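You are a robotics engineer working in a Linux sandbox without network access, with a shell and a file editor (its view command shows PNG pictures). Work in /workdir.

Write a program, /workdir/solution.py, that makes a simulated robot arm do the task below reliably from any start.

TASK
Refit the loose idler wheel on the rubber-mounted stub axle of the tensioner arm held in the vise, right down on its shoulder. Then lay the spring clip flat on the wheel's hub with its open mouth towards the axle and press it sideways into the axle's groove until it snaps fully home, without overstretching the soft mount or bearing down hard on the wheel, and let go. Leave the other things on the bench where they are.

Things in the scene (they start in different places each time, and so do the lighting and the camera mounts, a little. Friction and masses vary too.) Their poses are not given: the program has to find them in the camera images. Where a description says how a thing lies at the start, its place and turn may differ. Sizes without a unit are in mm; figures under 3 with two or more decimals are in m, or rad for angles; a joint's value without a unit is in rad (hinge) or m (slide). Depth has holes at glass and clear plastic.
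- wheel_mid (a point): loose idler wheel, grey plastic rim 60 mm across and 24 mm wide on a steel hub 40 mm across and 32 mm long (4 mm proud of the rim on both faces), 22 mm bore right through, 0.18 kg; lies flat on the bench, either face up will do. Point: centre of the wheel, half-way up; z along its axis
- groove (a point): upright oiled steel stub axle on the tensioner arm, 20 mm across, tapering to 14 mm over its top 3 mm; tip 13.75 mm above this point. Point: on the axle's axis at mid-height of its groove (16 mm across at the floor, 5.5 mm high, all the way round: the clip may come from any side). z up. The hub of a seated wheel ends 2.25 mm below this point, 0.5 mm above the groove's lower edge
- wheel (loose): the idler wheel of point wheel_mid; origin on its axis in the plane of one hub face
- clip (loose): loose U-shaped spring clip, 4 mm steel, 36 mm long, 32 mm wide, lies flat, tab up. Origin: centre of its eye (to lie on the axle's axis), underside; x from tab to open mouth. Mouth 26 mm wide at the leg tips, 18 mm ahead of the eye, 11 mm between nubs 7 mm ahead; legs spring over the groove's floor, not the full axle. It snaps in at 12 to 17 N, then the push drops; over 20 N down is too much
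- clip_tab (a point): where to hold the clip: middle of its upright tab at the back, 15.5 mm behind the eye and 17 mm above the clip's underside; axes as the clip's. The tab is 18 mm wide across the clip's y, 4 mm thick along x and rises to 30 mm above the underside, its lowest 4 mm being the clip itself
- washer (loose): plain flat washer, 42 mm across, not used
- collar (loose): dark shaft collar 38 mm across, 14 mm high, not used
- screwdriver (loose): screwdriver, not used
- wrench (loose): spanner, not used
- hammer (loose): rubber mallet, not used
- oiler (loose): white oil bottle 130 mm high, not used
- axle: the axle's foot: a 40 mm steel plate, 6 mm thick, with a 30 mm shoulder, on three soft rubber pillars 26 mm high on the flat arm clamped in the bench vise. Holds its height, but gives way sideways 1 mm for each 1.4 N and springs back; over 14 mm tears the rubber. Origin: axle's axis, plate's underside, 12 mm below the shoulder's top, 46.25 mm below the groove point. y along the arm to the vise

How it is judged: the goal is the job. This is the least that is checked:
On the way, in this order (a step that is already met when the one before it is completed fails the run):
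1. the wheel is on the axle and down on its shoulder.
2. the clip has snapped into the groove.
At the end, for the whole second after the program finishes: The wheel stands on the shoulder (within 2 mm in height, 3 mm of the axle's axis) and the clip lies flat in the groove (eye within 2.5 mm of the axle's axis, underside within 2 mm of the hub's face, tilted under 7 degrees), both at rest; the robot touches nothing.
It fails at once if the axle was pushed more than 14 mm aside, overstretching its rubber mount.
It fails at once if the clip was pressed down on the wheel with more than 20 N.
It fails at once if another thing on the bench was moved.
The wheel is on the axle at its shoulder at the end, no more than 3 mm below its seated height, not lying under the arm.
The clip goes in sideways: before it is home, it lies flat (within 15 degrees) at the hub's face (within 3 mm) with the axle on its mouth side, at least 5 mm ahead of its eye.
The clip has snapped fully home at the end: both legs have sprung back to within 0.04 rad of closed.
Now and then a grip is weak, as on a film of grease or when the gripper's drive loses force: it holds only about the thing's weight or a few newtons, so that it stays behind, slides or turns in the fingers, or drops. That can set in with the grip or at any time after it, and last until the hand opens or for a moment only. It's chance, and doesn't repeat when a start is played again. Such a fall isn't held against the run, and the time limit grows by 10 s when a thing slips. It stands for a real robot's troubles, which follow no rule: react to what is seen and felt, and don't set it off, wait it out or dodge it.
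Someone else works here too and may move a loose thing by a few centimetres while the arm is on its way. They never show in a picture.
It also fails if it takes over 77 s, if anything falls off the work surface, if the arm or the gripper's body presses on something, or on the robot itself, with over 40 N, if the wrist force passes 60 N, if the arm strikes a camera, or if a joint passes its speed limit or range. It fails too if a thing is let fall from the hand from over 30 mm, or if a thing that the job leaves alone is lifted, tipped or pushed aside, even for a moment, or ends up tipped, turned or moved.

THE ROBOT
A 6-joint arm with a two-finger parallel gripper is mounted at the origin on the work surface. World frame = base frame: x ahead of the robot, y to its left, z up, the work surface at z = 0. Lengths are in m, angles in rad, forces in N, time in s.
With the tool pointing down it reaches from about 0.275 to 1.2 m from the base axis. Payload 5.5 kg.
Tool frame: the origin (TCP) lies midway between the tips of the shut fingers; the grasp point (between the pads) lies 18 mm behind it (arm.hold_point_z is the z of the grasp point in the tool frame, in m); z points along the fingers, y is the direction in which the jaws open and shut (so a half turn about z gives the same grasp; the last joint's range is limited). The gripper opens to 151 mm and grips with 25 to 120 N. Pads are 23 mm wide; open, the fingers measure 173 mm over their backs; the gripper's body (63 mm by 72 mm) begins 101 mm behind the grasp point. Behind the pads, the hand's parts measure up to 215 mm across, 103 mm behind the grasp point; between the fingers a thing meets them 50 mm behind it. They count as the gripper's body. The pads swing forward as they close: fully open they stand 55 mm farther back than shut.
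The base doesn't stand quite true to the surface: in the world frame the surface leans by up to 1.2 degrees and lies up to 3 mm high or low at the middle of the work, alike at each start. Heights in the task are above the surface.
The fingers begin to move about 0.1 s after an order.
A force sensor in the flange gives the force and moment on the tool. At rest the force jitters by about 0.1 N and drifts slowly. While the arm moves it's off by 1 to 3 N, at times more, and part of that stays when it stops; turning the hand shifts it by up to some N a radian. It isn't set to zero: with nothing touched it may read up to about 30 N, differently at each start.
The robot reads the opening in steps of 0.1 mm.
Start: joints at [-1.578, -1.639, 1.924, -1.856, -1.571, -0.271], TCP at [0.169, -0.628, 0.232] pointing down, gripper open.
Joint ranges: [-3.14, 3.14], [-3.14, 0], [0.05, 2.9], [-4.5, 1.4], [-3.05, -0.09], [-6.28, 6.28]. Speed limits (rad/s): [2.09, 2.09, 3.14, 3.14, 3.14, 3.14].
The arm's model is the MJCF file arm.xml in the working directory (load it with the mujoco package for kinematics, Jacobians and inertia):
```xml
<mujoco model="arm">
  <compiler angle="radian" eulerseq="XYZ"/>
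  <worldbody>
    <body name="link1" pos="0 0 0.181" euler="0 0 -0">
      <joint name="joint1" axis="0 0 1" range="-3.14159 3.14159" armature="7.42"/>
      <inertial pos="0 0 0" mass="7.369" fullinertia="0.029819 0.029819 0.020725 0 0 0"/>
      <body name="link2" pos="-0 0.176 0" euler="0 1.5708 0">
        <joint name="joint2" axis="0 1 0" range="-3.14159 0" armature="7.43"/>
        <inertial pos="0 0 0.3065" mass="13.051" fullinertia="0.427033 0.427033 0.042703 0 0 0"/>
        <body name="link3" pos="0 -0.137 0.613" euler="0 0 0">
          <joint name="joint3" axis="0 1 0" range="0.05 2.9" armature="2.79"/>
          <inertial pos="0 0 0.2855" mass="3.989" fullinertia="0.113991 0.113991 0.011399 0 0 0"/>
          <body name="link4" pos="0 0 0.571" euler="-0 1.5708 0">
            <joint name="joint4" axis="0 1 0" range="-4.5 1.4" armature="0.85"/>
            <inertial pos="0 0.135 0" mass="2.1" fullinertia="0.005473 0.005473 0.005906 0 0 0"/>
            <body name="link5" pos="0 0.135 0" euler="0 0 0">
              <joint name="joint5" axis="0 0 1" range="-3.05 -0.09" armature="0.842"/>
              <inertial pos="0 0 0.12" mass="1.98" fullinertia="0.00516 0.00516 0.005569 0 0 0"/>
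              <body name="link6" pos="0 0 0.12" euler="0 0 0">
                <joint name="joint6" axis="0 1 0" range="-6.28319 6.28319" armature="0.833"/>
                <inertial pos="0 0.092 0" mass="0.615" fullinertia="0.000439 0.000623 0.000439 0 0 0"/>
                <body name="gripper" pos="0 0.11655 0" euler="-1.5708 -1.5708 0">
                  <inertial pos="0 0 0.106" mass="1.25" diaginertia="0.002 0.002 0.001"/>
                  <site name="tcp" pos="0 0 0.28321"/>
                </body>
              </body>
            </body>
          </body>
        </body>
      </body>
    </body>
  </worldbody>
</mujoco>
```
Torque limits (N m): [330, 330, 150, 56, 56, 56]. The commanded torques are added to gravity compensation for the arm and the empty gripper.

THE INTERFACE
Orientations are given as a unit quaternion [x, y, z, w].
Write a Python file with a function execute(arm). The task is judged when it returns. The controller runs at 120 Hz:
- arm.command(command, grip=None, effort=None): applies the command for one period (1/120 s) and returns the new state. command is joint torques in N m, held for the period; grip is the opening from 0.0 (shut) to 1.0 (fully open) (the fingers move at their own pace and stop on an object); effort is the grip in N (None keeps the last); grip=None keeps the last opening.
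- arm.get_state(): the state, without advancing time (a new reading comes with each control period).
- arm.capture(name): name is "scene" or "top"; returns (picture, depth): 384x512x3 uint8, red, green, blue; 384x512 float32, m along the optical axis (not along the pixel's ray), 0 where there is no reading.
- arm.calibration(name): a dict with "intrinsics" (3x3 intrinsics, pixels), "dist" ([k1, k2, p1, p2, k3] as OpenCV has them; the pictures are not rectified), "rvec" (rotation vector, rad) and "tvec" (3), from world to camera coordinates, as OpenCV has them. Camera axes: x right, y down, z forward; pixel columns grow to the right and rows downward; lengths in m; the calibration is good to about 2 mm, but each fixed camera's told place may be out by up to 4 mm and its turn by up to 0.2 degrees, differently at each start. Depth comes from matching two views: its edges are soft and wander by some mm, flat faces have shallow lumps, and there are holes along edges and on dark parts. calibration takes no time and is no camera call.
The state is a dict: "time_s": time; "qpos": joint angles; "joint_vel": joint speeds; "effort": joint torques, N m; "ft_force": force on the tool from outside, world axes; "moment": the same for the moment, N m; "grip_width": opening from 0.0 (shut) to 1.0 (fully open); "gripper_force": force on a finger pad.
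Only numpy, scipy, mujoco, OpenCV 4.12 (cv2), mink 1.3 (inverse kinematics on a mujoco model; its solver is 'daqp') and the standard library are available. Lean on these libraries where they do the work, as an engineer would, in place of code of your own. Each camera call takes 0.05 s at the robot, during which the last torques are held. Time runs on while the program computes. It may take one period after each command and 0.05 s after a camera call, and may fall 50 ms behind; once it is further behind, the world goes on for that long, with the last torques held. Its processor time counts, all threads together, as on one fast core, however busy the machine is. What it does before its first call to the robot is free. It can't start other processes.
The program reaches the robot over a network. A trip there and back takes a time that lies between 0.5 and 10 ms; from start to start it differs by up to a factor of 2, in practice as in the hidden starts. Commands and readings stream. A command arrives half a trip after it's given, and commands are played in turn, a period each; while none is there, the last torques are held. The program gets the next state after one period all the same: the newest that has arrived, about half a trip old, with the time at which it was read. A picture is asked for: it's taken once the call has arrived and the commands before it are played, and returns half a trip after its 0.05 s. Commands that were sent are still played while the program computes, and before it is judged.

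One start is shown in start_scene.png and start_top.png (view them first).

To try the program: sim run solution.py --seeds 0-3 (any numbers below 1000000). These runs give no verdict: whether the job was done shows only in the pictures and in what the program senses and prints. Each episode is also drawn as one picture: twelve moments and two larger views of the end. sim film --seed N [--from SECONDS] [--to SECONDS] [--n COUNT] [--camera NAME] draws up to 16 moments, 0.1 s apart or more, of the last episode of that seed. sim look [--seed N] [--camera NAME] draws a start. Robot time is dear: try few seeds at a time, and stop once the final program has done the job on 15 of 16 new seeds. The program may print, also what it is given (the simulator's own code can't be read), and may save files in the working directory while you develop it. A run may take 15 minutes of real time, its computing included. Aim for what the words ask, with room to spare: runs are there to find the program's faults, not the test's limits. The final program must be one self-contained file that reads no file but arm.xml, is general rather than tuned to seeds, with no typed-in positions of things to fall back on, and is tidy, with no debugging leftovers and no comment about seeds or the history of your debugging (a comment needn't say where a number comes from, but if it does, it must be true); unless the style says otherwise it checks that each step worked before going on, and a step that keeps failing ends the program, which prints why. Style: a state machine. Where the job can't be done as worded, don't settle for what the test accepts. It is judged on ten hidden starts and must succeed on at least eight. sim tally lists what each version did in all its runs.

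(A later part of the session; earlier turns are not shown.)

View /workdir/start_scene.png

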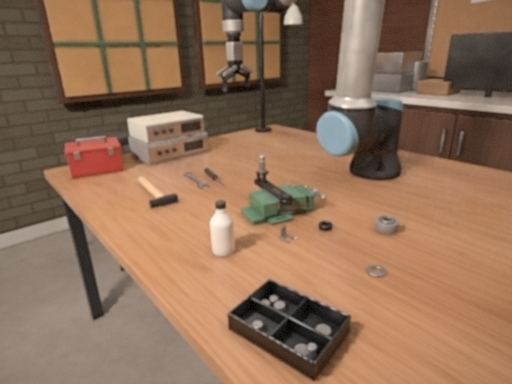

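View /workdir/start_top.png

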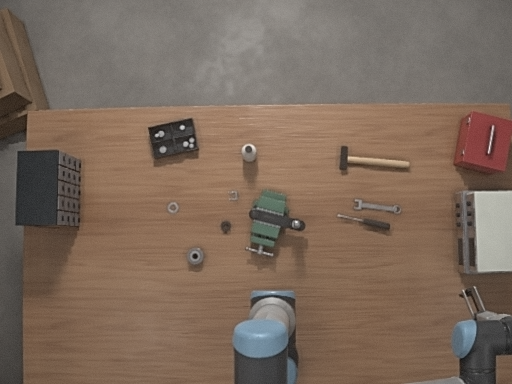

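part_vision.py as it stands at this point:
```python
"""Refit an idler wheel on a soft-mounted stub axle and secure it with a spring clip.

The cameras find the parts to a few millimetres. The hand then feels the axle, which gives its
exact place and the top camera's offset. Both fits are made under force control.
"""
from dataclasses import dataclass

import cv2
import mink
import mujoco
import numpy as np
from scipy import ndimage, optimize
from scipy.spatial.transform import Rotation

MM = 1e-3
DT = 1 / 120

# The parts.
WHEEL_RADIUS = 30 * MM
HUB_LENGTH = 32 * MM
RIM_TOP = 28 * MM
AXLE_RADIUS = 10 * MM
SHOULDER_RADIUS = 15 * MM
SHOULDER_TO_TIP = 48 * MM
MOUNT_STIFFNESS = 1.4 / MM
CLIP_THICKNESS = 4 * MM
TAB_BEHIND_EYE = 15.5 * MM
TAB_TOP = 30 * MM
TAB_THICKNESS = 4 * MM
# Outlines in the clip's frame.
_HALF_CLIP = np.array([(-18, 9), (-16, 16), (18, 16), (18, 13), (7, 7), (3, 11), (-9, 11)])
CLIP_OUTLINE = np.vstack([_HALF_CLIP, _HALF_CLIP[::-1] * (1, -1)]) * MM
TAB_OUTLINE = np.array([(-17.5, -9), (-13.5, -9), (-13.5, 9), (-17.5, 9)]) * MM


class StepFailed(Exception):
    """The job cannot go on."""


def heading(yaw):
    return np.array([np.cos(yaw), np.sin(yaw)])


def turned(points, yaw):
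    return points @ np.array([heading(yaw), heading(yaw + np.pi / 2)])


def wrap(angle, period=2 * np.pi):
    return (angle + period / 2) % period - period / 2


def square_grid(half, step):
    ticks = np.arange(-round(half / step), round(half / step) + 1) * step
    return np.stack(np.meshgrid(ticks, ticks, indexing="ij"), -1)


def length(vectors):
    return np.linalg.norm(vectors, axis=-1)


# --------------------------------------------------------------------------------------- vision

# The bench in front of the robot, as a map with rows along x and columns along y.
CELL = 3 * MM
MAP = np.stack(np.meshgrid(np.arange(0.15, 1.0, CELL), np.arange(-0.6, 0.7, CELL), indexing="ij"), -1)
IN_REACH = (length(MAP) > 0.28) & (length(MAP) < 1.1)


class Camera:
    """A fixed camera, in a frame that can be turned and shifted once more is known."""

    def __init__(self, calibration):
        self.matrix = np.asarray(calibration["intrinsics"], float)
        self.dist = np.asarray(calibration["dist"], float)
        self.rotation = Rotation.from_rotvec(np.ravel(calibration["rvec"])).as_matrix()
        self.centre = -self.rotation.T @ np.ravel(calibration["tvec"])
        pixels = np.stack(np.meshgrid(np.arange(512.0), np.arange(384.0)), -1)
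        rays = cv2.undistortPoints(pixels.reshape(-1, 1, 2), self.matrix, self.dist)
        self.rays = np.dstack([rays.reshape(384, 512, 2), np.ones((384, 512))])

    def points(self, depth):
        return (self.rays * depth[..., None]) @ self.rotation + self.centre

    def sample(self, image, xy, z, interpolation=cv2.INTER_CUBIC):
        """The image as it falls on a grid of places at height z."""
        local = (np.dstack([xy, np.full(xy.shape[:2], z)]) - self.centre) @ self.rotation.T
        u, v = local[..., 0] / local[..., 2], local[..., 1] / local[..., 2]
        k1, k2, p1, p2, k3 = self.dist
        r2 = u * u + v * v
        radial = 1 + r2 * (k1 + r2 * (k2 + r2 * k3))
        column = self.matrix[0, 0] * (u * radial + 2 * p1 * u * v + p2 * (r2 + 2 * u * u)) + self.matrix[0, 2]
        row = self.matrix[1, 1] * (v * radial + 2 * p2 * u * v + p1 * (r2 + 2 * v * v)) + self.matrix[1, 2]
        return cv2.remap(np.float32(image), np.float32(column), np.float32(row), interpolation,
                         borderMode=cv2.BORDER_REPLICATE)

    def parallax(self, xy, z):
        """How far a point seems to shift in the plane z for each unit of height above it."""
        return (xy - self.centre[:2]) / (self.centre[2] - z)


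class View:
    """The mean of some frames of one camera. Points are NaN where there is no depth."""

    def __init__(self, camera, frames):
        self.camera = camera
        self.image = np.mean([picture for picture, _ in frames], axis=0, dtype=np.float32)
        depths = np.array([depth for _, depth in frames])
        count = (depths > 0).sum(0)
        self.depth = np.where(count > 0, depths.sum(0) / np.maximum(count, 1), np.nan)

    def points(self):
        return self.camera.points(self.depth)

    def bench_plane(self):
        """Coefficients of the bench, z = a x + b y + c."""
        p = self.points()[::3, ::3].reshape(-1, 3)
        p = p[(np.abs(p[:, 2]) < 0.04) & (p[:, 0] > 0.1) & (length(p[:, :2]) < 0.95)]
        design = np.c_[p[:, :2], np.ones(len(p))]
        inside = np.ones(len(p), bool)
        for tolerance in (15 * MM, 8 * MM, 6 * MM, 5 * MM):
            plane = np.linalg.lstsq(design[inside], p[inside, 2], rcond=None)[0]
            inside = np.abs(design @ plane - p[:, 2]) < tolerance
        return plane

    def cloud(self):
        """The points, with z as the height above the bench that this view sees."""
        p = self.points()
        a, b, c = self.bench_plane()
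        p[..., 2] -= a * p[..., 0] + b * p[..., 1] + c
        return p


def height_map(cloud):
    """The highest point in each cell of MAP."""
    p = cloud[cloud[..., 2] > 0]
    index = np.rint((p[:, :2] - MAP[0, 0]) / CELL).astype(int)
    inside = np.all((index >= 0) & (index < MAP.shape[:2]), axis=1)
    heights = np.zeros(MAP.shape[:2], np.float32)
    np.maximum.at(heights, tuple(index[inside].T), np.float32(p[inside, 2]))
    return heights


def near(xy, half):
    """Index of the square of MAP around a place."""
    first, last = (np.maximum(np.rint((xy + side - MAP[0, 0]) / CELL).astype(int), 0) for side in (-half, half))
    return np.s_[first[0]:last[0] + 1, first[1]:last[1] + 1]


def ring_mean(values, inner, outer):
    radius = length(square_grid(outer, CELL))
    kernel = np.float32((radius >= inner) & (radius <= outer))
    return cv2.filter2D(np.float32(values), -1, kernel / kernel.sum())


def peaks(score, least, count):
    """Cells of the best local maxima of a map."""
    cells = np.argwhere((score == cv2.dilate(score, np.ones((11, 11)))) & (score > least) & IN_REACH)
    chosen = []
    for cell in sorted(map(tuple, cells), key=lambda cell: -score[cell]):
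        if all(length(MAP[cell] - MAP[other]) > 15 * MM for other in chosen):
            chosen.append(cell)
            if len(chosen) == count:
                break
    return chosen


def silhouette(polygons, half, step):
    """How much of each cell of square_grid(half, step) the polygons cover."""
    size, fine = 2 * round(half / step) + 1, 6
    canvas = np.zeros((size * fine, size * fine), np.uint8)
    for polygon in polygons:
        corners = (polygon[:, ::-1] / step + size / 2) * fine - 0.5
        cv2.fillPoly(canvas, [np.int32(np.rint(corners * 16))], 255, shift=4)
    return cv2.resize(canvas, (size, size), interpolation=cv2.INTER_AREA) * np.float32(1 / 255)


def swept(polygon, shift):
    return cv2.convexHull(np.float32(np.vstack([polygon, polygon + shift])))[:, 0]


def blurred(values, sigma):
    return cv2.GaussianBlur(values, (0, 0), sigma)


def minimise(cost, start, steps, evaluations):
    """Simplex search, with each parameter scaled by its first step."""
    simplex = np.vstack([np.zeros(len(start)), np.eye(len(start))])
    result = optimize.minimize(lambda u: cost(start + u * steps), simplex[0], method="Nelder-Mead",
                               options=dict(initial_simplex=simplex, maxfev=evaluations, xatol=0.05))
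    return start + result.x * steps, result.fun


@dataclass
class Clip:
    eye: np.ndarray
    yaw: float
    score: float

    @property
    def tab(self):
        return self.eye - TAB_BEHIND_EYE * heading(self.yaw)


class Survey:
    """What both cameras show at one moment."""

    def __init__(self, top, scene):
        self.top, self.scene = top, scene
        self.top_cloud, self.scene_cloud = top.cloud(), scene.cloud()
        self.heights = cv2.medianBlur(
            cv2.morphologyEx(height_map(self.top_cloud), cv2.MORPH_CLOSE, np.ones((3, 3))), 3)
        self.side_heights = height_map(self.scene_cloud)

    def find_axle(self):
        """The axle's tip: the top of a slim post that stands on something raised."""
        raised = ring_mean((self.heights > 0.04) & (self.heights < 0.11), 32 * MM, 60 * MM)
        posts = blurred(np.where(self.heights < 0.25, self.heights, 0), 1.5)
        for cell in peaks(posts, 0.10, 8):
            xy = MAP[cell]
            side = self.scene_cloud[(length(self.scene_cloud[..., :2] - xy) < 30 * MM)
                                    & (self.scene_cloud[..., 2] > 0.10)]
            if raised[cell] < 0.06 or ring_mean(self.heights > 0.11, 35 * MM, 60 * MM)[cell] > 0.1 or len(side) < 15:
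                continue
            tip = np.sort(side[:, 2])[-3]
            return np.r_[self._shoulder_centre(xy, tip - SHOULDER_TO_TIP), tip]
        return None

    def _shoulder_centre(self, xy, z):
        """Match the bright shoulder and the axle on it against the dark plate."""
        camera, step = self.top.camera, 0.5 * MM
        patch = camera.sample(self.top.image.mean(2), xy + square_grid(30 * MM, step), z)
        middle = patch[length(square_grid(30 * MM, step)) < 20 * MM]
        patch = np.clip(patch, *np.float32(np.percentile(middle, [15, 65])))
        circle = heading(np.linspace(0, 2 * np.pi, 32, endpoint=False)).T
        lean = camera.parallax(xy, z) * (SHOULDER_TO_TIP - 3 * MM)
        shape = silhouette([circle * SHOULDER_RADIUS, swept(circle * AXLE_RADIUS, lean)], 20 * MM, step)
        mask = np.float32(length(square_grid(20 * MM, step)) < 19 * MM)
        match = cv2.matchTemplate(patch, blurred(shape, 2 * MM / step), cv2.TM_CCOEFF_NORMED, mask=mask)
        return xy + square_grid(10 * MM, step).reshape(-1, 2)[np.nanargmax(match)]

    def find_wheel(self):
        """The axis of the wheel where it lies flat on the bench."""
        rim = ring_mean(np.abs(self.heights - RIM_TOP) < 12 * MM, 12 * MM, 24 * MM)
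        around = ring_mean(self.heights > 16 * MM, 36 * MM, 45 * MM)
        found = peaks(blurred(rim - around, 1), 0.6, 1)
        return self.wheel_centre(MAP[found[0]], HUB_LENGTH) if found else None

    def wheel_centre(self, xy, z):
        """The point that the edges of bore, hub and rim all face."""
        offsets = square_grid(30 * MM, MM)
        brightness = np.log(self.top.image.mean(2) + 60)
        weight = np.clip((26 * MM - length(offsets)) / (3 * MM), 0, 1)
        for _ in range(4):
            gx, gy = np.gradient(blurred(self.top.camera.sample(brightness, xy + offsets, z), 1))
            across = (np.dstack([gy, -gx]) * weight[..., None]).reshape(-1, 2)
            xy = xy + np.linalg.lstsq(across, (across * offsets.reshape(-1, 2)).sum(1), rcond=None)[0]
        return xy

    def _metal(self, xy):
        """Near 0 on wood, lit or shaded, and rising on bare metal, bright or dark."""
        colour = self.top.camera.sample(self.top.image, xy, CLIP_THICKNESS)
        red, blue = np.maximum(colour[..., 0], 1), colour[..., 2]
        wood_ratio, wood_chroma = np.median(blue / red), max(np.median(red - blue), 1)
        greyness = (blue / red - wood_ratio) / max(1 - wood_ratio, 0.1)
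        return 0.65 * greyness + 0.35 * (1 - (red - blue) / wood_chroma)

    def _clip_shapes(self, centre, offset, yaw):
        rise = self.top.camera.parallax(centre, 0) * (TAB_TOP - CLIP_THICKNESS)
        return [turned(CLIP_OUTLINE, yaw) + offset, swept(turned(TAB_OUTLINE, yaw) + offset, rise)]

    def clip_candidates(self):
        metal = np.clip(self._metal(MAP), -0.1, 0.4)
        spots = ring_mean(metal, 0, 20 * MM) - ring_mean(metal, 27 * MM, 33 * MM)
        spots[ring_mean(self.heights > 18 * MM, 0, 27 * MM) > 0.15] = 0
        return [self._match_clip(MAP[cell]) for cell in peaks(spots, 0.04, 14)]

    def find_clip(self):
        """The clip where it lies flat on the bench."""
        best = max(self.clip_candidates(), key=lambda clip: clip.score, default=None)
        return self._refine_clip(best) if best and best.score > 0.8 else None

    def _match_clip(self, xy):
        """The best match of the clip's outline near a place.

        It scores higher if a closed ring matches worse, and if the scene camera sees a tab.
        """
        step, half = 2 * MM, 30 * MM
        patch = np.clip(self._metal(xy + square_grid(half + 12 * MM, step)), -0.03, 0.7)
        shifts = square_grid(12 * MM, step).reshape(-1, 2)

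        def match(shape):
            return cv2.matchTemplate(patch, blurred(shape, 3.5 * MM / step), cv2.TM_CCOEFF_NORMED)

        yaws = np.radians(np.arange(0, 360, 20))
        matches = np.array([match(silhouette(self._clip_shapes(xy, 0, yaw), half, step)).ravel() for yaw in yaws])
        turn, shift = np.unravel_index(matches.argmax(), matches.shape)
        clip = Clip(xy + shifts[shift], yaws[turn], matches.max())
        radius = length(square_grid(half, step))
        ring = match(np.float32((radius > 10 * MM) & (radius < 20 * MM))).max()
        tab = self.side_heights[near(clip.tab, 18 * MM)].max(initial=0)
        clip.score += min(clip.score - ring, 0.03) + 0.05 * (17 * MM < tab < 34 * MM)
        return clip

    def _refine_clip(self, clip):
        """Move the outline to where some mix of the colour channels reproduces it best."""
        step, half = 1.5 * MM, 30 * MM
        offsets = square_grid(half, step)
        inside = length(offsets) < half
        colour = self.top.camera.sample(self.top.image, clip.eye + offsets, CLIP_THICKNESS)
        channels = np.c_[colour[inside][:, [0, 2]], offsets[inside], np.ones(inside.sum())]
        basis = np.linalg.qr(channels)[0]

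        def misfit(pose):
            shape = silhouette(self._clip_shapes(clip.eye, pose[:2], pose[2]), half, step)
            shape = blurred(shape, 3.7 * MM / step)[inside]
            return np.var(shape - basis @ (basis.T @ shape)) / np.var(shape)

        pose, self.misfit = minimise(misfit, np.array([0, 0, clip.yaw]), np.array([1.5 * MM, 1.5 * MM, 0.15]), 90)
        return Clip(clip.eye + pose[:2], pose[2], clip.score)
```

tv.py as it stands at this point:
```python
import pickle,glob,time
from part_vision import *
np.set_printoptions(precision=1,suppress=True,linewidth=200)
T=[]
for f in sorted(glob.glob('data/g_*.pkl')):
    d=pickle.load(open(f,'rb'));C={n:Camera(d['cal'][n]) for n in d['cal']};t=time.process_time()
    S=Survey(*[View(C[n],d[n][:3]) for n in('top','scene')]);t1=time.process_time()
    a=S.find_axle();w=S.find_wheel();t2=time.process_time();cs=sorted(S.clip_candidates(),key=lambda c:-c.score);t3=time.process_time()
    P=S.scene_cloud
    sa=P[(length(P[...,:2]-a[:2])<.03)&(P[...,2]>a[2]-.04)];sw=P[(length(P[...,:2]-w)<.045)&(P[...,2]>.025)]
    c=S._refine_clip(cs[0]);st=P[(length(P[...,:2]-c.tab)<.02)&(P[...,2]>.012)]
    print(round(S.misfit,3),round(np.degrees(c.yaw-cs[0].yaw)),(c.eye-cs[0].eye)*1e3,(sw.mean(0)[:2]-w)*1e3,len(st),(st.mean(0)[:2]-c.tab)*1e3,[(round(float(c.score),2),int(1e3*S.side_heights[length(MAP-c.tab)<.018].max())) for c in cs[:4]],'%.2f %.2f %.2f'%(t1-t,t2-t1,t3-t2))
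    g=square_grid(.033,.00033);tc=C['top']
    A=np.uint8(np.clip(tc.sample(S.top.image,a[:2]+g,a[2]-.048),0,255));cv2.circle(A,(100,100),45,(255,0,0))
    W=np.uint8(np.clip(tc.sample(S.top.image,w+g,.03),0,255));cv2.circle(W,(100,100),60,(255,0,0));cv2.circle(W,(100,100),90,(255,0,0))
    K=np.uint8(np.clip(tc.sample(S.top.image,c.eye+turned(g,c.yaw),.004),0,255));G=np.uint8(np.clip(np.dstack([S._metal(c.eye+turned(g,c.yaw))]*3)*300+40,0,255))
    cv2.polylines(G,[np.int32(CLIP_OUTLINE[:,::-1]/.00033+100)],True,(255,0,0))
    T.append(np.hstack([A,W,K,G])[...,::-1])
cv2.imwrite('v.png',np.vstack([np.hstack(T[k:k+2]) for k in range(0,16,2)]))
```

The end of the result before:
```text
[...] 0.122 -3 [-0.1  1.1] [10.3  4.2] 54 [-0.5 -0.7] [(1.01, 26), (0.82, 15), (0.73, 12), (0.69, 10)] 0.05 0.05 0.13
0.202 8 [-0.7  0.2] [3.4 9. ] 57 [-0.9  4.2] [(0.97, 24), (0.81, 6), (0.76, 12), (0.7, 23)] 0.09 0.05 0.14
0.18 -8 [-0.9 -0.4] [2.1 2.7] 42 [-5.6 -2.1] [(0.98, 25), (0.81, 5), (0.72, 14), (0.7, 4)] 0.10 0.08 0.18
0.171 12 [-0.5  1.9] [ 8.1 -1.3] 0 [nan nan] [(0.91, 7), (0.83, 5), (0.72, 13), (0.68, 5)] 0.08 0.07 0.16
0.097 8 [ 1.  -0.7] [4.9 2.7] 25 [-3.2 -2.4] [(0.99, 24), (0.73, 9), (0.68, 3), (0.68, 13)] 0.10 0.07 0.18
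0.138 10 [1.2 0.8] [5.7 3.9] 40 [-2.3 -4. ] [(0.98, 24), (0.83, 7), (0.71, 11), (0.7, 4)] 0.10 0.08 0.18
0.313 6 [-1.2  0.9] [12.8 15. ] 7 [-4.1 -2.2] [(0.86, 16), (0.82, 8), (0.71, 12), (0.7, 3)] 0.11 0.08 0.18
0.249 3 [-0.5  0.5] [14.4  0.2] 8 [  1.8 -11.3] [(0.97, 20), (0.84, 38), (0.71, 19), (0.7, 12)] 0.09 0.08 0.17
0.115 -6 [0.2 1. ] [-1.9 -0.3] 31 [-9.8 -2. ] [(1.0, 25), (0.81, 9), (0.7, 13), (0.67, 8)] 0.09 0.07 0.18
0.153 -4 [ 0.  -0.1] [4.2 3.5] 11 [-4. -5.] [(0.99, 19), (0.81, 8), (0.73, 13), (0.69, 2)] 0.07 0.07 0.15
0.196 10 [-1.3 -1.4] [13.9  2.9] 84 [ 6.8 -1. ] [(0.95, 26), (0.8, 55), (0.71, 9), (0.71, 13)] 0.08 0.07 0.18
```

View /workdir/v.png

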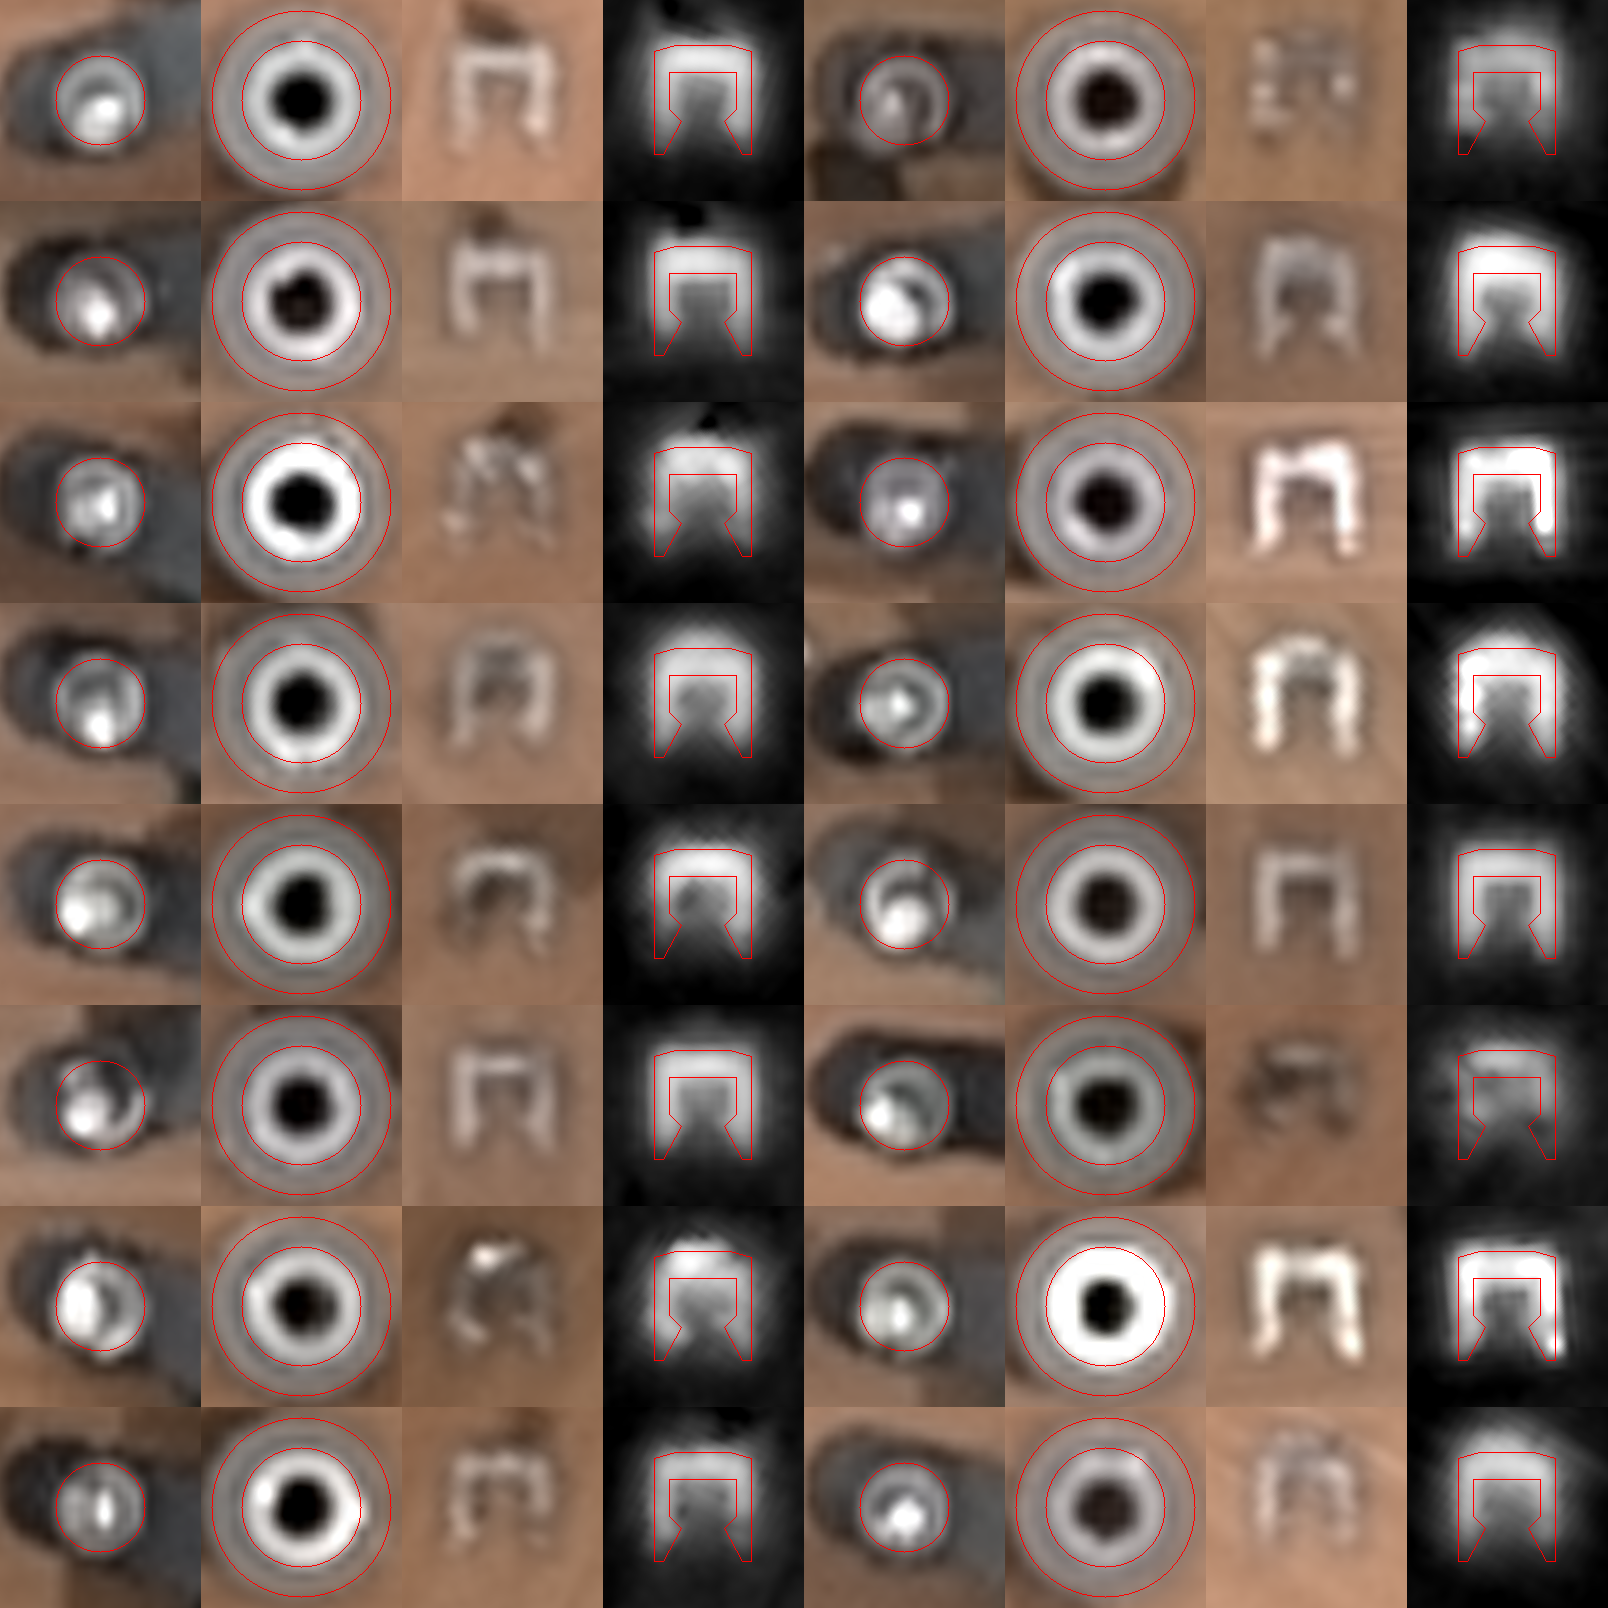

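```bash
cd /workdir; python - <<'E'
s=open('part_vision.py').read()
s=s.replace('''        clip.score += min(clip.score - ring, 0.03) + 0.05 * (17 * MM < tab < 34 * MM)
''','''        distance = length(xy + square_grid(half + 12 * MM, step) - clip.eye)
        beyond = patch[np.abs(distance - 33 * MM) < step].max() / max(patch[distance < 24 * MM].max(), 0.01)
        clip.score += min(clip.score - ring, 0.03) + 0.05 * (15 * MM < tab < 34 * MM) - 0.25 * np.clip(beyond - 0.4, 0, 0.6)
''').replace('''It scores higher if a closed ring matches worse, and if the scene camera sees a tab.
''','''It scores higher if the scene camera sees a tab there, and lower if a closed ring matches
        as well or if the metal runs on beyond the outline.
''').replace('pose, self.misfit =','pose =').replace('return start + result.x * steps, result.fun','return start + result.x * steps')
s=s.replace('''    def points(self, depth):''','''    def rebase(self, rotation, origin):
        self.rotation = self.rotation @ rotation
        self.centre = rotation.T @ (self.centre - origin)

    def points(self, depth):''')
a=s.index('    def find_axle');b=s.index('    def _shoulder_centre')
s=s[:a]+'''    def find_axle(self):
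        """The axle's tip: the top of a slim post that stands on the raised arm."""
        raised = (self.heights > 0.04) & (self.heights < 0.10)
        on_arm = ring_mean(raised, 36 * MM, 66 * MM) > 0.06
        slim = ring_mean(self.heights > 0.11, 36 * MM, 66 * MM) < 0.1
        posts = blurred(np.where(self.heights < 0.25, self.heights, 0), 1.5)
        for cell in peaks(posts, 0.09, 8):
            if on_arm[cell] and slim[cell]:
                distance, z = length(self.top_cloud[..., :2] - MAP[cell]), self.top_cloud[..., 2]
                arm = np.percentile(z[(distance > 0.04) & (distance < 0.08) & (z > 0.04) & (z < 0.10)], 70)
                tip = arm + ARM_TO_TIP
                return np.r_[self.shoulder_centre(MAP[cell], tip - SHOULDER_TO_TIP), tip]
        return None

'''+s[b:].replace('_shoulder_centre','shoulder_centre')
s=s.replace('MOUNT_STIFFNESS =','ARM_TO_TIP = 86 * MM\nMOUNT_STIFFNESS =')
s+='''
    def free_yaw(self, xy, opening, preferred):
        """The direction of the jaws that leaves the most room around a grasp of the wheel."""
        window = near(xy, 0.15)
        offsets, heights = MAP[window] - xy, self.heights[window]
        taken = ((heights > 12 * MM) | (self._metal(MAP[window]) > 0.3)) & (length(offsets) > WHEEL_RADIUS + 11 * MM)
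        half_span = np.interp(heights[taken], [0.04, 0.11], [opening / 2 + FINGER_THICKNESS, 108 * MM])
        half_width = np.interp(heights[taken], [0.04, 0.11], [12 * MM, 36 * MM])

        def merit(yaw):
            along, across = np.abs(turned(offsets[taken], -yaw)).T
            room = np.maximum(along - half_span, across - half_width).min(initial=25 * MM)
            return room - 2 * MM * abs(yaw - preferred)

        return max(preferred + np.radians(np.arange(-90, 90, 7.5)), key=merit)

    def has_moved(self, xy, radius, scene):
        """Whether a newer view of the scene camera sees past a thing that stood at xy."""
        cloud = self.scene_cloud
        thing = (length(cloud[..., :2] - xy) < radius) & (cloud[..., 2] > 10 * MM) & (cloud[..., 2] < 36 * MM)
        return thing.sum() >= 5 and np.mean((scene.depth - self.scene.depth)[thing] > 12 * MM) > 0.25
'''
open('part_vision.py','w').write(s)
E
cat > part_robot.py <<'E'


# ---------------------------------------------------------------------------------------- robot

FULL_OPENING = 151 * MM
FINGER_LINK = 80 * MM
FINGER_THICKNESS = 11 * MM
KP, KD, KI = 400.0, 32.0, 1800.0  # Joint servo gains, per unit of inertia.
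UP = np.array([0.0, 0.0, 1.0])


def pad_setback(opening):
    """How far the fingertips stand behind the TCP at this opening."""
    return FINGER_LINK - np.sqrt(FINGER_LINK ** 2 - (opening / 2) ** 2)


class Robot:
    """Servo for the downward pointing hand. Its yaw is the direction in which the jaws move.

    Places and forces are in a frame that is the world's at first and the bench's later.
    """

    def __init__(self, arm):
        self.arm = arm
        self.model = mujoco.MjModel.from_xml_path("arm.xml")
        self.data = mujoco.MjData(self.model)
        self.reference = mink.Configuration(self.model)
        self.task = mink.FrameTask("tcp", "site", position_cost=1.0, orientation_cost=1.0)
        self.state = arm.get_state()
        self.reference.update(self.state["qpos"])
        self.joint_speed, self.integral = np.zeros(6), np.zeros(6)
        self.velocity, self.force_zero = np.zeros(3), np.zeros(3)
        self.forces = deque([self.state["ft_force"]], maxlen=60)
        self.grip = self.effort = None
        self.rebase(np.eye(3), np.zeros(3))

    def rebase(self, rotation, origin):
        self.frame, self.origin = rotation, origin
        pose = self.reference.get_transform_frame_to_world("tcp", "site")
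        attitude = rotation.T @ pose.rotation().as_matrix()
        self.target = rotation.T @ (pose.translation() - origin)
        self.yaw = np.arctan2(attitude[1, 1], attitude[0, 1])
        self.tilt = Rotation.from_matrix(attitude @ self._upright().T).as_rotvec()

    def _upright(self):
        jaws = np.r_[heading(self.yaw), 0]
        return np.column_stack([np.cross(jaws, -UP), jaws, -UP])

    @property
    def position(self):
        self.data.qpos[:] = self.state["qpos"]
        mujoco.mj_kinematics(self.model, self.data)
        return self.frame.T @ (self.data.site("tcp").xpos - self.origin)

    @property
    def opening(self):
        return self.state["grip_width"] * FULL_OPENING

    def force(self, samples=3):
        return self.frame.T @ (np.mean(list(self.forces)[-samples:], axis=0) - self.force_zero)

    def tare(self):
        self.wait(0.2)
        self.force_zero = np.mean(list(self.forces)[-18:], axis=0)

    def tick(self):
        """Track the target for one period."""
        attitude = self.frame @ Rotation.from_rotvec(self.tilt).as_matrix() @ self._upright()
        self.task.set_target(mink.SE3.from_rotation_and_translation(
            mink.SO3.from_matrix(attitude), self.frame @ self.target + self.origin))
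        previous = self.reference.q
        speed = mink.solve_ik(self.reference, [self.task], DT, "daqp", damping=1e-8)
        self.reference.integrate_inplace(speed, DT)
        error = previous - self.state["qpos"]
        self.integral = np.clip(self.integral + error * DT, -0.005, 0.005)
        self.data.qpos[:], self.data.qvel[:] = self.state["qpos"], speed
        self.data.qacc[:] = ((speed - self.joint_speed) / DT + KP * error
                             + KD * (self.joint_speed - self.state["joint_vel"]) + KI * self.integral)
        mujoco.mj_inverse(self.model, self.data)
        self.joint_speed = speed
        self.state = self.arm.command(self.data.qfrc_inverse.copy(), self.grip, self.effort)
        self.forces.append(self.state["ft_force"])

    def glide(self, velocity, acceleration=0.4):
        """One period of motion, approaching a velocity."""
        change = velocity - self.velocity
        self.velocity = self.velocity + change * min(1, acceleration * DT / max(length(change), 1e-9))
        self.target = self.target + self.velocity * DT
        self.tick()

    def stop(self):
        while length(self.velocity) > 1e-6:
            self.glide(np.zeros(3), 1.5)

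    def wait(self, seconds):
        self.stop()
        for _ in range(round(seconds / DT)):
            self.tick()

    def move(self, place, yaw=None, speed=0.6, acceleration=1.6):
        """A straight, smooth move."""
        self.stop()
        start, start_yaw, start_tilt = self.target, self.yaw, self.tilt
        way, turn = place - start, 0 if yaw is None else yaw - start_yaw
        duration = max(0.2, 1.875 * length(way) / speed, np.sqrt(5.8 * length(way) / acceleration),
                       1.875 * abs(turn) / (2.4 if length(way) < 0.05 else 1.4), np.sqrt(5.8 * abs(turn) / 8))
        for u in np.linspace(0, 1, int(duration / DT) + 2)[1:]:
            share = u ** 3 * (10 - 15 * u + 6 * u * u)
            self.target, self.yaw, self.tilt = start + way * share, start_yaw + turn * share, start_tilt * (1 - share)
            self.tick()

    def move_to_height(self, z, **pace):
        self.move(np.r_[self.target[:2], z], **pace)

    def nearest_yaw(self, yaw):
        """The nearer of the two turns of the hand that give the same grasp, within the last joint's range."""
        turn = wrap(yaw - self.yaw, np.pi)
        last_joint = self.state["qpos"][5] - turn
        return self.yaw + turn + (np.pi * np.sign(last_joint) if abs(last_joint) > 3.5 else 0)

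    def feel_down(self, lowest, speed, threshold):
        """Go down until something is felt. Returns the TCP's height there, or None at `lowest`."""
        self.tare()
        while self.target[2] > lowest:
            self.glide(-UP * min(speed, 2 * MM + np.sqrt(0.5 * (self.target[2] - lowest))))
            if self.force()[2] > threshold:
                z = self.position[2]
                self.move_to_height(z + 0.2 * MM)
                return z
        self.stop()
        return None

    def order_jaws(self, opening, effort=None):
        self.grip, self.effort = opening / FULL_OPENING, effort

    def set_jaws(self, opening, effort=None):
        """Order an opening and wait until the fingers stand still."""
        self.order_jaws(opening, effort)
        self.wait(0.2)
        for _ in range(25):
            before = self.opening
            self.wait(0.07)
            if abs(self.opening - before) < 0.15 * MM:
                break

    def capture(self, name, count):
        """Some frames. The empty arm rests on its gravity compensation until the next tick."""
        self.wait(0.05)
        self.state = self.arm.command(np.zeros(6))
        return [self.arm.capture(name) for _ in range(count)]


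# ------------------------------------------------------------------------------------------ job

WHEEL_GRIP_HEIGHT = 9 * MM  # Fingertips above the wheel's lower hub face.
WHEEL_OPENING = 82 * MM
CLIP_GRIP_HEIGHT = 18 * MM  # Fingertips above the clip's underside: they pass over the axle's tip.
CLIP_STANDOFF = 23 * MM  # The clip is laid down with its eye this far from the axle.
PUSH_LIMIT = 18.2  # Stretches the mount by 13 mm.
MAX_VISITS = 5


class State(Enum):
    SURVEY = auto()
    FEEL_AXLE = auto()
    FIND_WHEEL = auto()
    PICK_WHEEL = auto()
    FIT_WHEEL = auto()
    CHECK_WHEEL = auto()
    FIND_CLIP = auto()
    PICK_CLIP = auto()
    LAY_CLIP = auto()
    PRESS_CLIP = auto()
    CHECK_CLIP = auto()
    LET_GO = auto()
    DONE = auto()


class Job:
    """The state machine. Each state is the method of its name, which returns the next state."""

    def __init__(self, arm):
        self.cameras = {name: Camera(arm.calibration(name)) for name in ("top", "scene")}
        self.robot = Robot(arm)
        self.survey = None
        self.axle = None  # Its tip.
        self.hub_face = None
        self.wheel = None
        self.clip = None
        self.trouble = None

    def run(self):
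        state, visits = State.SURVEY, Counter()
        try:
            while state is not State.DONE:
                visits[state] += 1
                if visits[state] > MAX_VISITS:
                    raise StepFailed(f"tried {MAX_VISITS} times; last trouble: {self.trouble}")
                state = getattr(self, state.name.lower())()
            self.report("done: the wheel is seated and the clip is home")
        except StepFailed as failure:
            self.report(f"giving up in {state.name}: {failure}")
        self.robot.wait(0.2)

    def report(self, text):
        print(f"{self.robot.state['time_s']:5.1f} s  {text}")

    def retry(self, state, trouble):
        self.trouble = trouble
        self.report(f"{trouble}; going to {state.name}")
        return state

    # Shared moves.

    def view(self, name, frames):
        return View(self.cameras[name], self.robot.capture(name, frames))

    def look(self):
        self.sight = Survey(self.view("top", 3), self.view("scene", 2))

    def travel(self, xy, yaw=None):
        """Go above a place, high enough to carry a part over the axle."""
        robot, z = self.robot, self.axle[2] + 40 * MM
        if robot.target[2] < z - 5 * MM:
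            robot.move_to_height(z)
        robot.move(np.r_[xy, z], None if yaw is None else robot.nearest_yaw(yaw))

    def stand_aside(self, swing):
        """Clear the top camera's view, by an angle about the base to the right of the axle."""
        self.travel(turned(self.axle[:2], -swing))

    def holds(self, size):
        return abs(self.robot.opening - size) < (3 * MM if size > 10 * MM else 1.5 * MM)

    # States.

    def survey(self):
        top, scene = self.view("top", 4), self.view("scene", 2)
        a, b, c = (top.bench_plane() + scene.bench_plane()) / 2
        rotation = Rotation.from_rotvec([b, -a, 0]).as_matrix()
        for user in (self.robot, *self.cameras.values()):
            user.rebase(rotation, c * UP)
        self.sight = Survey(top, scene)
        self.axle = self.sight.find_axle()
        if self.axle is None:
            return self.retry(State.SURVEY, "the axle is not to be seen")
        return State.FEEL_AXLE

    def feel_axle(self):
        """Pinch the axle from two sides and touch its tip."""
        robot, opening = self.robot, 48 * MM
        robot.order_jaws(opening, 25)
        self.travel(self.axle[:2])
        z = self.axle[2] - 20 * MM
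        if robot.feel_down(z, 0.08, 5) is not None:
            robot.move_to_height(self.axle[2] + 40 * MM)
            self.stand_aside(0.6)
            return self.retry(State.SURVEY, "the fingers met something beside the axle")
        xy = self.axle[:2]
        for turn in (0, np.pi / 2 * np.sign(robot.state["qpos"][5])):
            if turn:
                robot.move(np.r_[xy, z], robot.yaw + turn)
            xy = xy + self.pinch_offset(opening) * heading(robot.yaw)
        robot.move(np.r_[xy, self.axle[2] + 10 * MM])
        robot.set_jaws(0)
        tip = robot.feel_down(self.axle[2] - 12 * MM, 15 * MM, 2.5)
        if tip is None:
            self.stand_aside(0.6)
            return self.retry(State.SURVEY, "the axle's tip was not felt")
        seen = self.sight.shoulder_centre(self.axle[:2], tip - SHOULDER_TO_TIP)
        self.report(f"axle felt {np.round((np.r_[xy, tip] - np.r_[seen, self.axle[2]]) / MM, 1)} mm from where it was seen")
        self.cameras["top"].centre[:2] += xy - seen
        self.axle = np.r_[xy, tip]
        return State.FIND_WHEEL

    def pinch_offset(self, opening):
        """Close slowly until a pad bends the mount. Returns the axle's offset along the jaws."""
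        robot = self.robot
        robot.tare()
        for order in np.arange(opening, 2 * AXLE_RADIUS - MM, -45 * MM * DT):
            robot.order_jaws(order)
            robot.tick()
            if abs(robot.force()[:2] @ heading(robot.yaw)) > 1.5:
                break
        robot.wait(0.4)
        push = robot.force(18)[:2] @ heading(robot.yaw)
        offset = push / MOUNT_STIFFNESS + np.sign(push) * max(robot.opening / 2 - AXLE_RADIUS, 0)
        robot.order_jaws(opening)
        robot.wait(0.2)
        return offset

    def find_wheel(self):
        self.robot.order_jaws(WHEEL_OPENING)
        for swing in (0, 0.5):
            self.stand_aside(swing)
            self.look()
            self.wheel = self.sight.find_wheel()
            if self.wheel is not None:
                return State.PICK_WHEEL
        return self.retry(State.FIND_WHEEL, "the wheel is not to be seen lying flat on the bench")

    def pick_wheel(self):
        robot = self.robot
        self.travel(self.wheel, self.sight.free_yaw(self.wheel, WHEEL_OPENING, robot.yaw))
        robot.move_to_height(HUB_LENGTH + 25 * MM)
        if self.sight.has_moved(self.wheel, 42 * MM, self.view("scene", 2)):
            return self.retry(State.FIND_WHEEL, "the wheel has been moved")
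        if robot.feel_down(WHEEL_GRIP_HEIGHT - pad_setback(2 * WHEEL_RADIUS), 0.05, 5) is not None:
            return self.retry(State.FIND_WHEEL, "the fingers came down on something")
        robot.set_jaws(40 * MM, 60)
        if not self.holds(2 * WHEEL_RADIUS):
            robot.set_jaws(WHEEL_OPENING)
            return self.retry(State.FIND_WHEEL, "the fingers missed the wheel")
        robot.move_to_height(robot.target[2] + 25 * MM)
        if not self.holds(2 * WHEEL_RADIUS):
            robot.set_jaws(WHEEL_OPENING)
            return self.retry(State.FIND_WHEEL, "the wheel stayed behind")
        return State.FIT_WHEEL

    def fit_wheel(self):
        robot = self.robot
        seated = self.axle[2] - SHOULDER_TO_TIP + WHEEL_GRIP_HEIGHT - pad_setback(2 * WHEEL_RADIUS)
        self.travel(self.axle[:2])
        if not self.holds(2 * WHEEL_RADIUS):
            return self.retry(State.FIND_WHEEL, "the wheel was dropped")
        robot.move_to_height(seated + SHOULDER_TO_TIP + 15 * MM)
        # The jaws centre the wheel along their own direction, so a miss is most likely across it.
        for shift in np.array([(0, 0), (0, 4), (0, -4), (0, 8), (0, -8), (4, 0), (-4, 0)]) * MM:
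            if shift.any():
                robot.move_to_height(max(robot.target[2], seated + SHOULDER_TO_TIP) + 4 * MM)
                robot.move(np.r_[self.axle[:2] + turned(shift, robot.yaw), robot.target[2]])
            if self.lower_wheel(seated) < 22 * MM:
                robot.set_jaws(WHEEL_OPENING)
                return State.CHECK_WHEEL
            self.report("the wheel stopped short of the shoulder")
        raise StepFailed("the wheel does not go onto the axle")

    def lower_wheel(self, seated):
        """Lower the wheel, yielding sideways, until it stops. Returns its height above the seat."""
        robot = self.robot
        robot.tare()
        while robot.force()[2] < 8 and robot.target[2] > seated - 8 * MM:
            gap, side = robot.target[2] - seated, robot.force()[:2]
            speed = 40 * MM if 9 * MM < gap < SHOULDER_TO_TIP - 8 * MM else 18 * MM
            robot.glide(np.r_[4 * MM * (side - np.clip(side, -1, 1)), -speed])
        z = robot.position[2]
        robot.move_to_height(z)
        return z - seated

    def check_wheel(self):
        """Feel the hub's face on both sides of the axle."""
        robot, opening = self.robot, 28 * MM
        expected = self.axle[2] - SHOULDER_TO_TIP + HUB_LENGTH
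        robot.move(np.r_[self.axle[:2], max(expected + 6 * MM, robot.target[2] + HUB_LENGTH + 3 * MM)])
        robot.set_jaws(opening)
        z = robot.feel_down(expected - 6 * MM, 15 * MM, 3)
        if z is None:
            return self.retry(State.FIND_WHEEL, "the wheel is not on the axle")
        self.hub_face = z + pad_setback(opening)
        self.report(f"hub felt {(self.hub_face - expected) / MM:.1f} mm above its seated height")
        if self.hub_face > expected + 1.5 * MM:
            robot.feel_down(expected - 2 * MM, 15 * MM, 15)
            return self.retry(State.CHECK_WHEEL, "the wheel is not down on its shoulder")
        return State.FIND_CLIP

    def find_clip(self):
        for swing in (0, 0.5):
            self.stand_aside(swing)
            self.look()
            self.clip = self.sight.find_clip()
            if self.clip is not None:
                return State.PICK_CLIP
        return self.retry(State.FIND_CLIP, "the clip is not to be seen lying flat on the bench")

    def pick_clip(self):
        """Grip the tab by its broad faces, which squares the clip to the hand."""
        robot, clip = self.robot, self.clip
        robot.order_jaws(0, 25)
        self.travel(clip.tab, clip.yaw)
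        robot.move_to_height(TAB_TOP + 12 * MM)
        if self.sight.has_moved(clip.tab, 22 * MM, self.view("scene", 2)):
            return self.retry(State.FIND_CLIP, "the clip has been moved")
        top = robot.feel_down(TAB_TOP - 8 * MM, 12 * MM, 2)
        if top is None:
            return self.retry(State.FIND_CLIP, "the clip's tab was not felt")
        self.report(f"tab felt at {top / MM:.1f}")
        robot.move_to_height(top + 2 * MM)
        robot.set_jaws(20 * MM)
        if robot.feel_down(top - TAB_TOP + CLIP_GRIP_HEIGHT, 30 * MM, 3) is not None:
            return self.retry(State.FIND_CLIP, "the fingers came down on the clip")
        robot.set_jaws(0, 100)
        self.mouth = 1 if np.cos(robot.yaw - clip.yaw) > 0 else -1
        if self.holds(TAB_THICKNESS):
            robot.move_to_height(robot.target[2] + 20 * MM)
        if not self.holds(TAB_THICKNESS):
            robot.set_jaws(20 * MM)
            return self.retry(State.FIND_CLIP, "the clip stayed behind")
        return State.LAY_CLIP

    @property
    def forward(self):
        return np.r_[self.mouth * heading(self.robot.yaw), 0]

    def eye_advance(self):
        """How far the held clip's eye is past the axle's place of rest."""
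        return (self.robot.position - self.axle) @ self.forward + TAB_BEHIND_EYE

    def lay_clip(self):
        robot = self.robot
        self.travel((self.axle - (CLIP_STANDOFF + TAB_BEHIND_EYE) * self.forward)[:2])
        if not self.holds(TAB_THICKNESS):
            return self.retry(State.FIND_CLIP, "the clip was dropped")
        level = self.hub_face + CLIP_GRIP_HEIGHT
        robot.move_to_height(level + 12 * MM)
        z = robot.feel_down(level - 3 * MM, 8 * MM, 2)
        if z is None:
            return self.retry(State.FIND_CLIP, "the clip did not meet the hub")
        self.report(f"clip laid {(z - level) / MM:.1f}")
        return State.PRESS_CLIP

    def slide(self, speed):
        """One period of sliding the clip forward, yielding across and to any firm load up or down."""
        force, across = self.robot.force(), np.cross(UP, self.forward)
        side = force @ across
        self.robot.glide(speed * self.forward + 3 * MM * (side - np.clip(side, -0.7, 0.7)) * across
                         + 0.5 * MM * (force[2] - np.clip(force[2], -2, 5)) * UP)

    def press_clip(self):
        robot, peak = self.robot, 0
        while True:
            push = robot.force() @ self.forward
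            peak = max(peak, push)
            if peak > 8 and push < peak - 5:
                robot.stop()
                self.report(f"the clip snapped at {peak:.1f} N, {self.eye_advance() / MM:.1f}")
                return State.CHECK_CLIP
            if push > PUSH_LIMIT or self.eye_advance() > 6 * MM:
                robot.move(robot.target - 15 * MM * self.forward)
                raise StepFailed("no snap")
            self.slide(14 * MM if push < 9 else 6 * MM)

    def check_clip(self):
        """A clip that is home takes the axle along both ways."""
        robot, pushes = self.robot, []
        for advance in (4 * MM, -3 * MM, 0):
            robot.move(robot.target + (advance - self.eye_advance()) * self.forward, speed=0.03)
            robot.wait(0.2)
            pushes.append(robot.force(12) @ self.forward)
        self.report(f"{np.round(pushes, 1)}")
        return State.LET_GO

    def let_go(self):
        self.robot.set_jaws(20 * MM)
        self.robot.move_to_height(self.axle[2] + 60 * MM)
        return State.DONE


def execute(arm):
    Job(arm).run()
E
cat part_vision.py part_robot.py | sed 's/^from dataclasses import dataclass/from collections import Counter, deque\nfrom dataclasses import dataclass\nfrom enum import Enum, auto/; s/self.survey = None/self.sight = None/; s/^        self.data = mujoco.MjData(self.model)/        self.model.opt.gravity[:] = 0  # The robot compensates it.\n&/' > solution.py
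cat > mk.sh <<'E'
# builds dev.py = solution.py + logging
cat solution.py > dev.py; cat >> dev.py <<'P'

import pickle
def execute(arm):
    L=[];V=[]
    tick=Robot.tick
    def t(self):
        tick(self);s=self.state;L.append(np.r_[s['time_s'],self.target,self.position,self.yaw,self.force(1),self.opening,s['gripper_force'],s['moment']])
    Robot.tick=t
    cap=Robot.capture
    def c(self,n,k):
        f=cap(self,n,k);V.append((self.state['time_s'],n,f));return f
    Robot.capture=c
    job=Job(arm);tag='%05d'%(abs(arm.calibration('top')['tvec'][0])*1e6%1e5);print('log',tag)
    if 'inject' in globals(): inject(job)
    try: job.run()
    finally: pickle.dump(dict(L=np.array(L),V=V,cal={n:arm.calibration(n) for n in('top','scene')},axle=job.axle),open('data/r_%s.pkl'%tag,'wb'))
P
E
cat > pl.py <<'E'
import pickle,sys,numpy as np
np.set_printoptions(precision=1,suppress=True,linewidth=200,floatmode='fixed')
d=pickle.load(open('data/r_%s.pkl'%sys.argv[1],'rb'));L=d['L'];a,b,k=map(float,sys.argv[2:5]);print(d['axle']*1e3)
for r in L[(L[:,0]>a)&(L[:,0]<b)][::int(k)]:
    c,s=np.cos(r[7]),np.sin(r[7]);R=np.array([[c,s,0],[-s,c,0],[0,0,1]])
    print('%.2f'%r[0],R@(r[4:7]-d['axle'])*1e3,'err',R@(r[4:7]-r[1:4])*1e3,'F',R@r[8:11],'w %.1f g %.0f'%(r[11]*1e3,r[12]))
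E
sed -i 's/part_vision/solution/; s/round(S.misfit,3),/a[2].round(4),/' tv.py; python tv.py 2>/dev/null| cut -c1-200; sh mk.sh; sim run dev.py --seeds 0
```

```text
0.1528 9 [-0.5 -0.1] [11.2 -1.4] 19 [ 2.  -9.7] [(0.98, 22), (0.76, 15), (0.68, 4), (0.68, 7)] 0.09 0.07 0.17
0.1543 14 [ 0.7 -0.7] [4.3 3.1] 43 [-1.5 -0.8] [(0.95, 26), (0.72, 3), (0.71, 11), (0.68, 49)] 0.10 0.06 0.16
0.1521 0 [-0.  -0.1] [ 6.7 10.1] 53 [-3.4  4.1] [(0.99, 24), (0.76, 13), (0.68, 3), (0.66, 5)] 0.07 0.05 0.13
0.1542 -2 [1.9 0.4] [11.2  7. ] 65 [1.8 2.3] [(0.99, 25), (0.71, 13), (0.67, 6), (0.67, 6)] 0.05 0.05 0.12
0.1512 7 [-1.8  0.5] [8.1 0. ] 16 [-2.  -6.8] [(0.97, 22), (0.74, 13), (0.71, 4), (0.66, 7)] 0.06 0.06 0.11
0.1495 -3 [-0.1  1.1] [10.3  4.2] 54 [-0.5 -0.7] [(1.01, 26), (0.73, 12), (0.68, 4), (0.67, 15)] 0.04 0.05 0.16
0.1471 8 [-0.7  0.2] [3.4 9. ] 57 [-0.9  4.2] [(0.97, 24), (0.76, 12), (0.69, 3), (0.66, 6)] 0.10 0.07 0.16
0.1511 -8 [-0.9 -0.4] [2.1 2.7] 42 [-5.6 -2.1] [(0.98, 25), (0.72, 14), (0.7, 4), (0.66, 5)] 0.07 0.05 0.11
0.1562 12 [-0.5  1.9] [ 8.1 -1.3] 0 [nan nan] [(0.91, 7), (0.72, 13), (0.68, 5), (0.68, 5)] 0.06 0.05 0.15
0.1523 8 [ 1.  -0.7] [4.9 2.7] 25 [-3.2 -2.4] [(0.99, 24), (0.68, 3), (0.68, 13), (0.58, 9)] 0.07 0.07 0.17
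0.152 10 [1.2 0.8] [5.7 3.9] 40 [-2.3 -4. ] [(0.98, 24), (0.71, 11), (0.68, 7), (0.67, 5)] 0.08 0.06 0.13
0.1585 6 [-1.2  0.9] [12.8 15. ] 7 [-4.1 -2.2] [(0.91, 16), (0.71, 12), (0.7, 3), (0.67, 8)] 0.05 0.05 0.12
0.1484 3 [-0.5  0.5] [14.4  0.2] 8 [  1.8 -11.3] [(0.97, 20), (0.7, 12), (0.69, 4), (0.69, 38)] 0.06 0.05 0.12
0.1532 -6 [0.2 1. ] [-1.9 -0.3] 31 [-9.8 -2. ] [(1.0, 25), (0.7, 13), (0.67, 4), (0.66, 9)] 0.07 0.06 0.13
0.1526 -4 [ 0.  -0.1] [4.2 3.5] 11 [-4. -5.] [(0.99, 19), (0.73, 13), (0.69, 2), (0.66, 8)] 0.07 0.05 0.12
0.1562 10 [-1.3 -1.4] [13.9  2.9] 84 [ 6.8 -1. ] [(0.95, 26), (0.71, 13), (0.69, 3), (0.65, 55)] 0.07 0.05 0.12
seed 0: ran (46.4 s)
  peaks (forces smoothed over 0.04 s; joint_speed as a share of its limit): {'wrist_N': 15.76, 'joint_speed': 0.76}
  printed:
    log 10409
      9.6 s  axle felt [ 2.2 -1.4  3.3] mm from where it was seen
     15.4 s  the wheel stayed behind; going to FIND_WHEEL
     22.8 s  the fingers missed the wheel; going to FIND_WHEEL
     30.2 s  the fingers missed the wheel; going to FIND_WHEEL
     37.5 s  the fingers missed the wheel; going to FIND_WHEEL
     44.9 s  the fingers missed the wheel; going to FIND_WHEEL
     44.9 s  giving up in FIND_WHEEL: tried 5 times; last trouble: the fingers missed the wheel
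seed 0 drawn, picture: /workdir/pics/film_18_0.png
1 run
```

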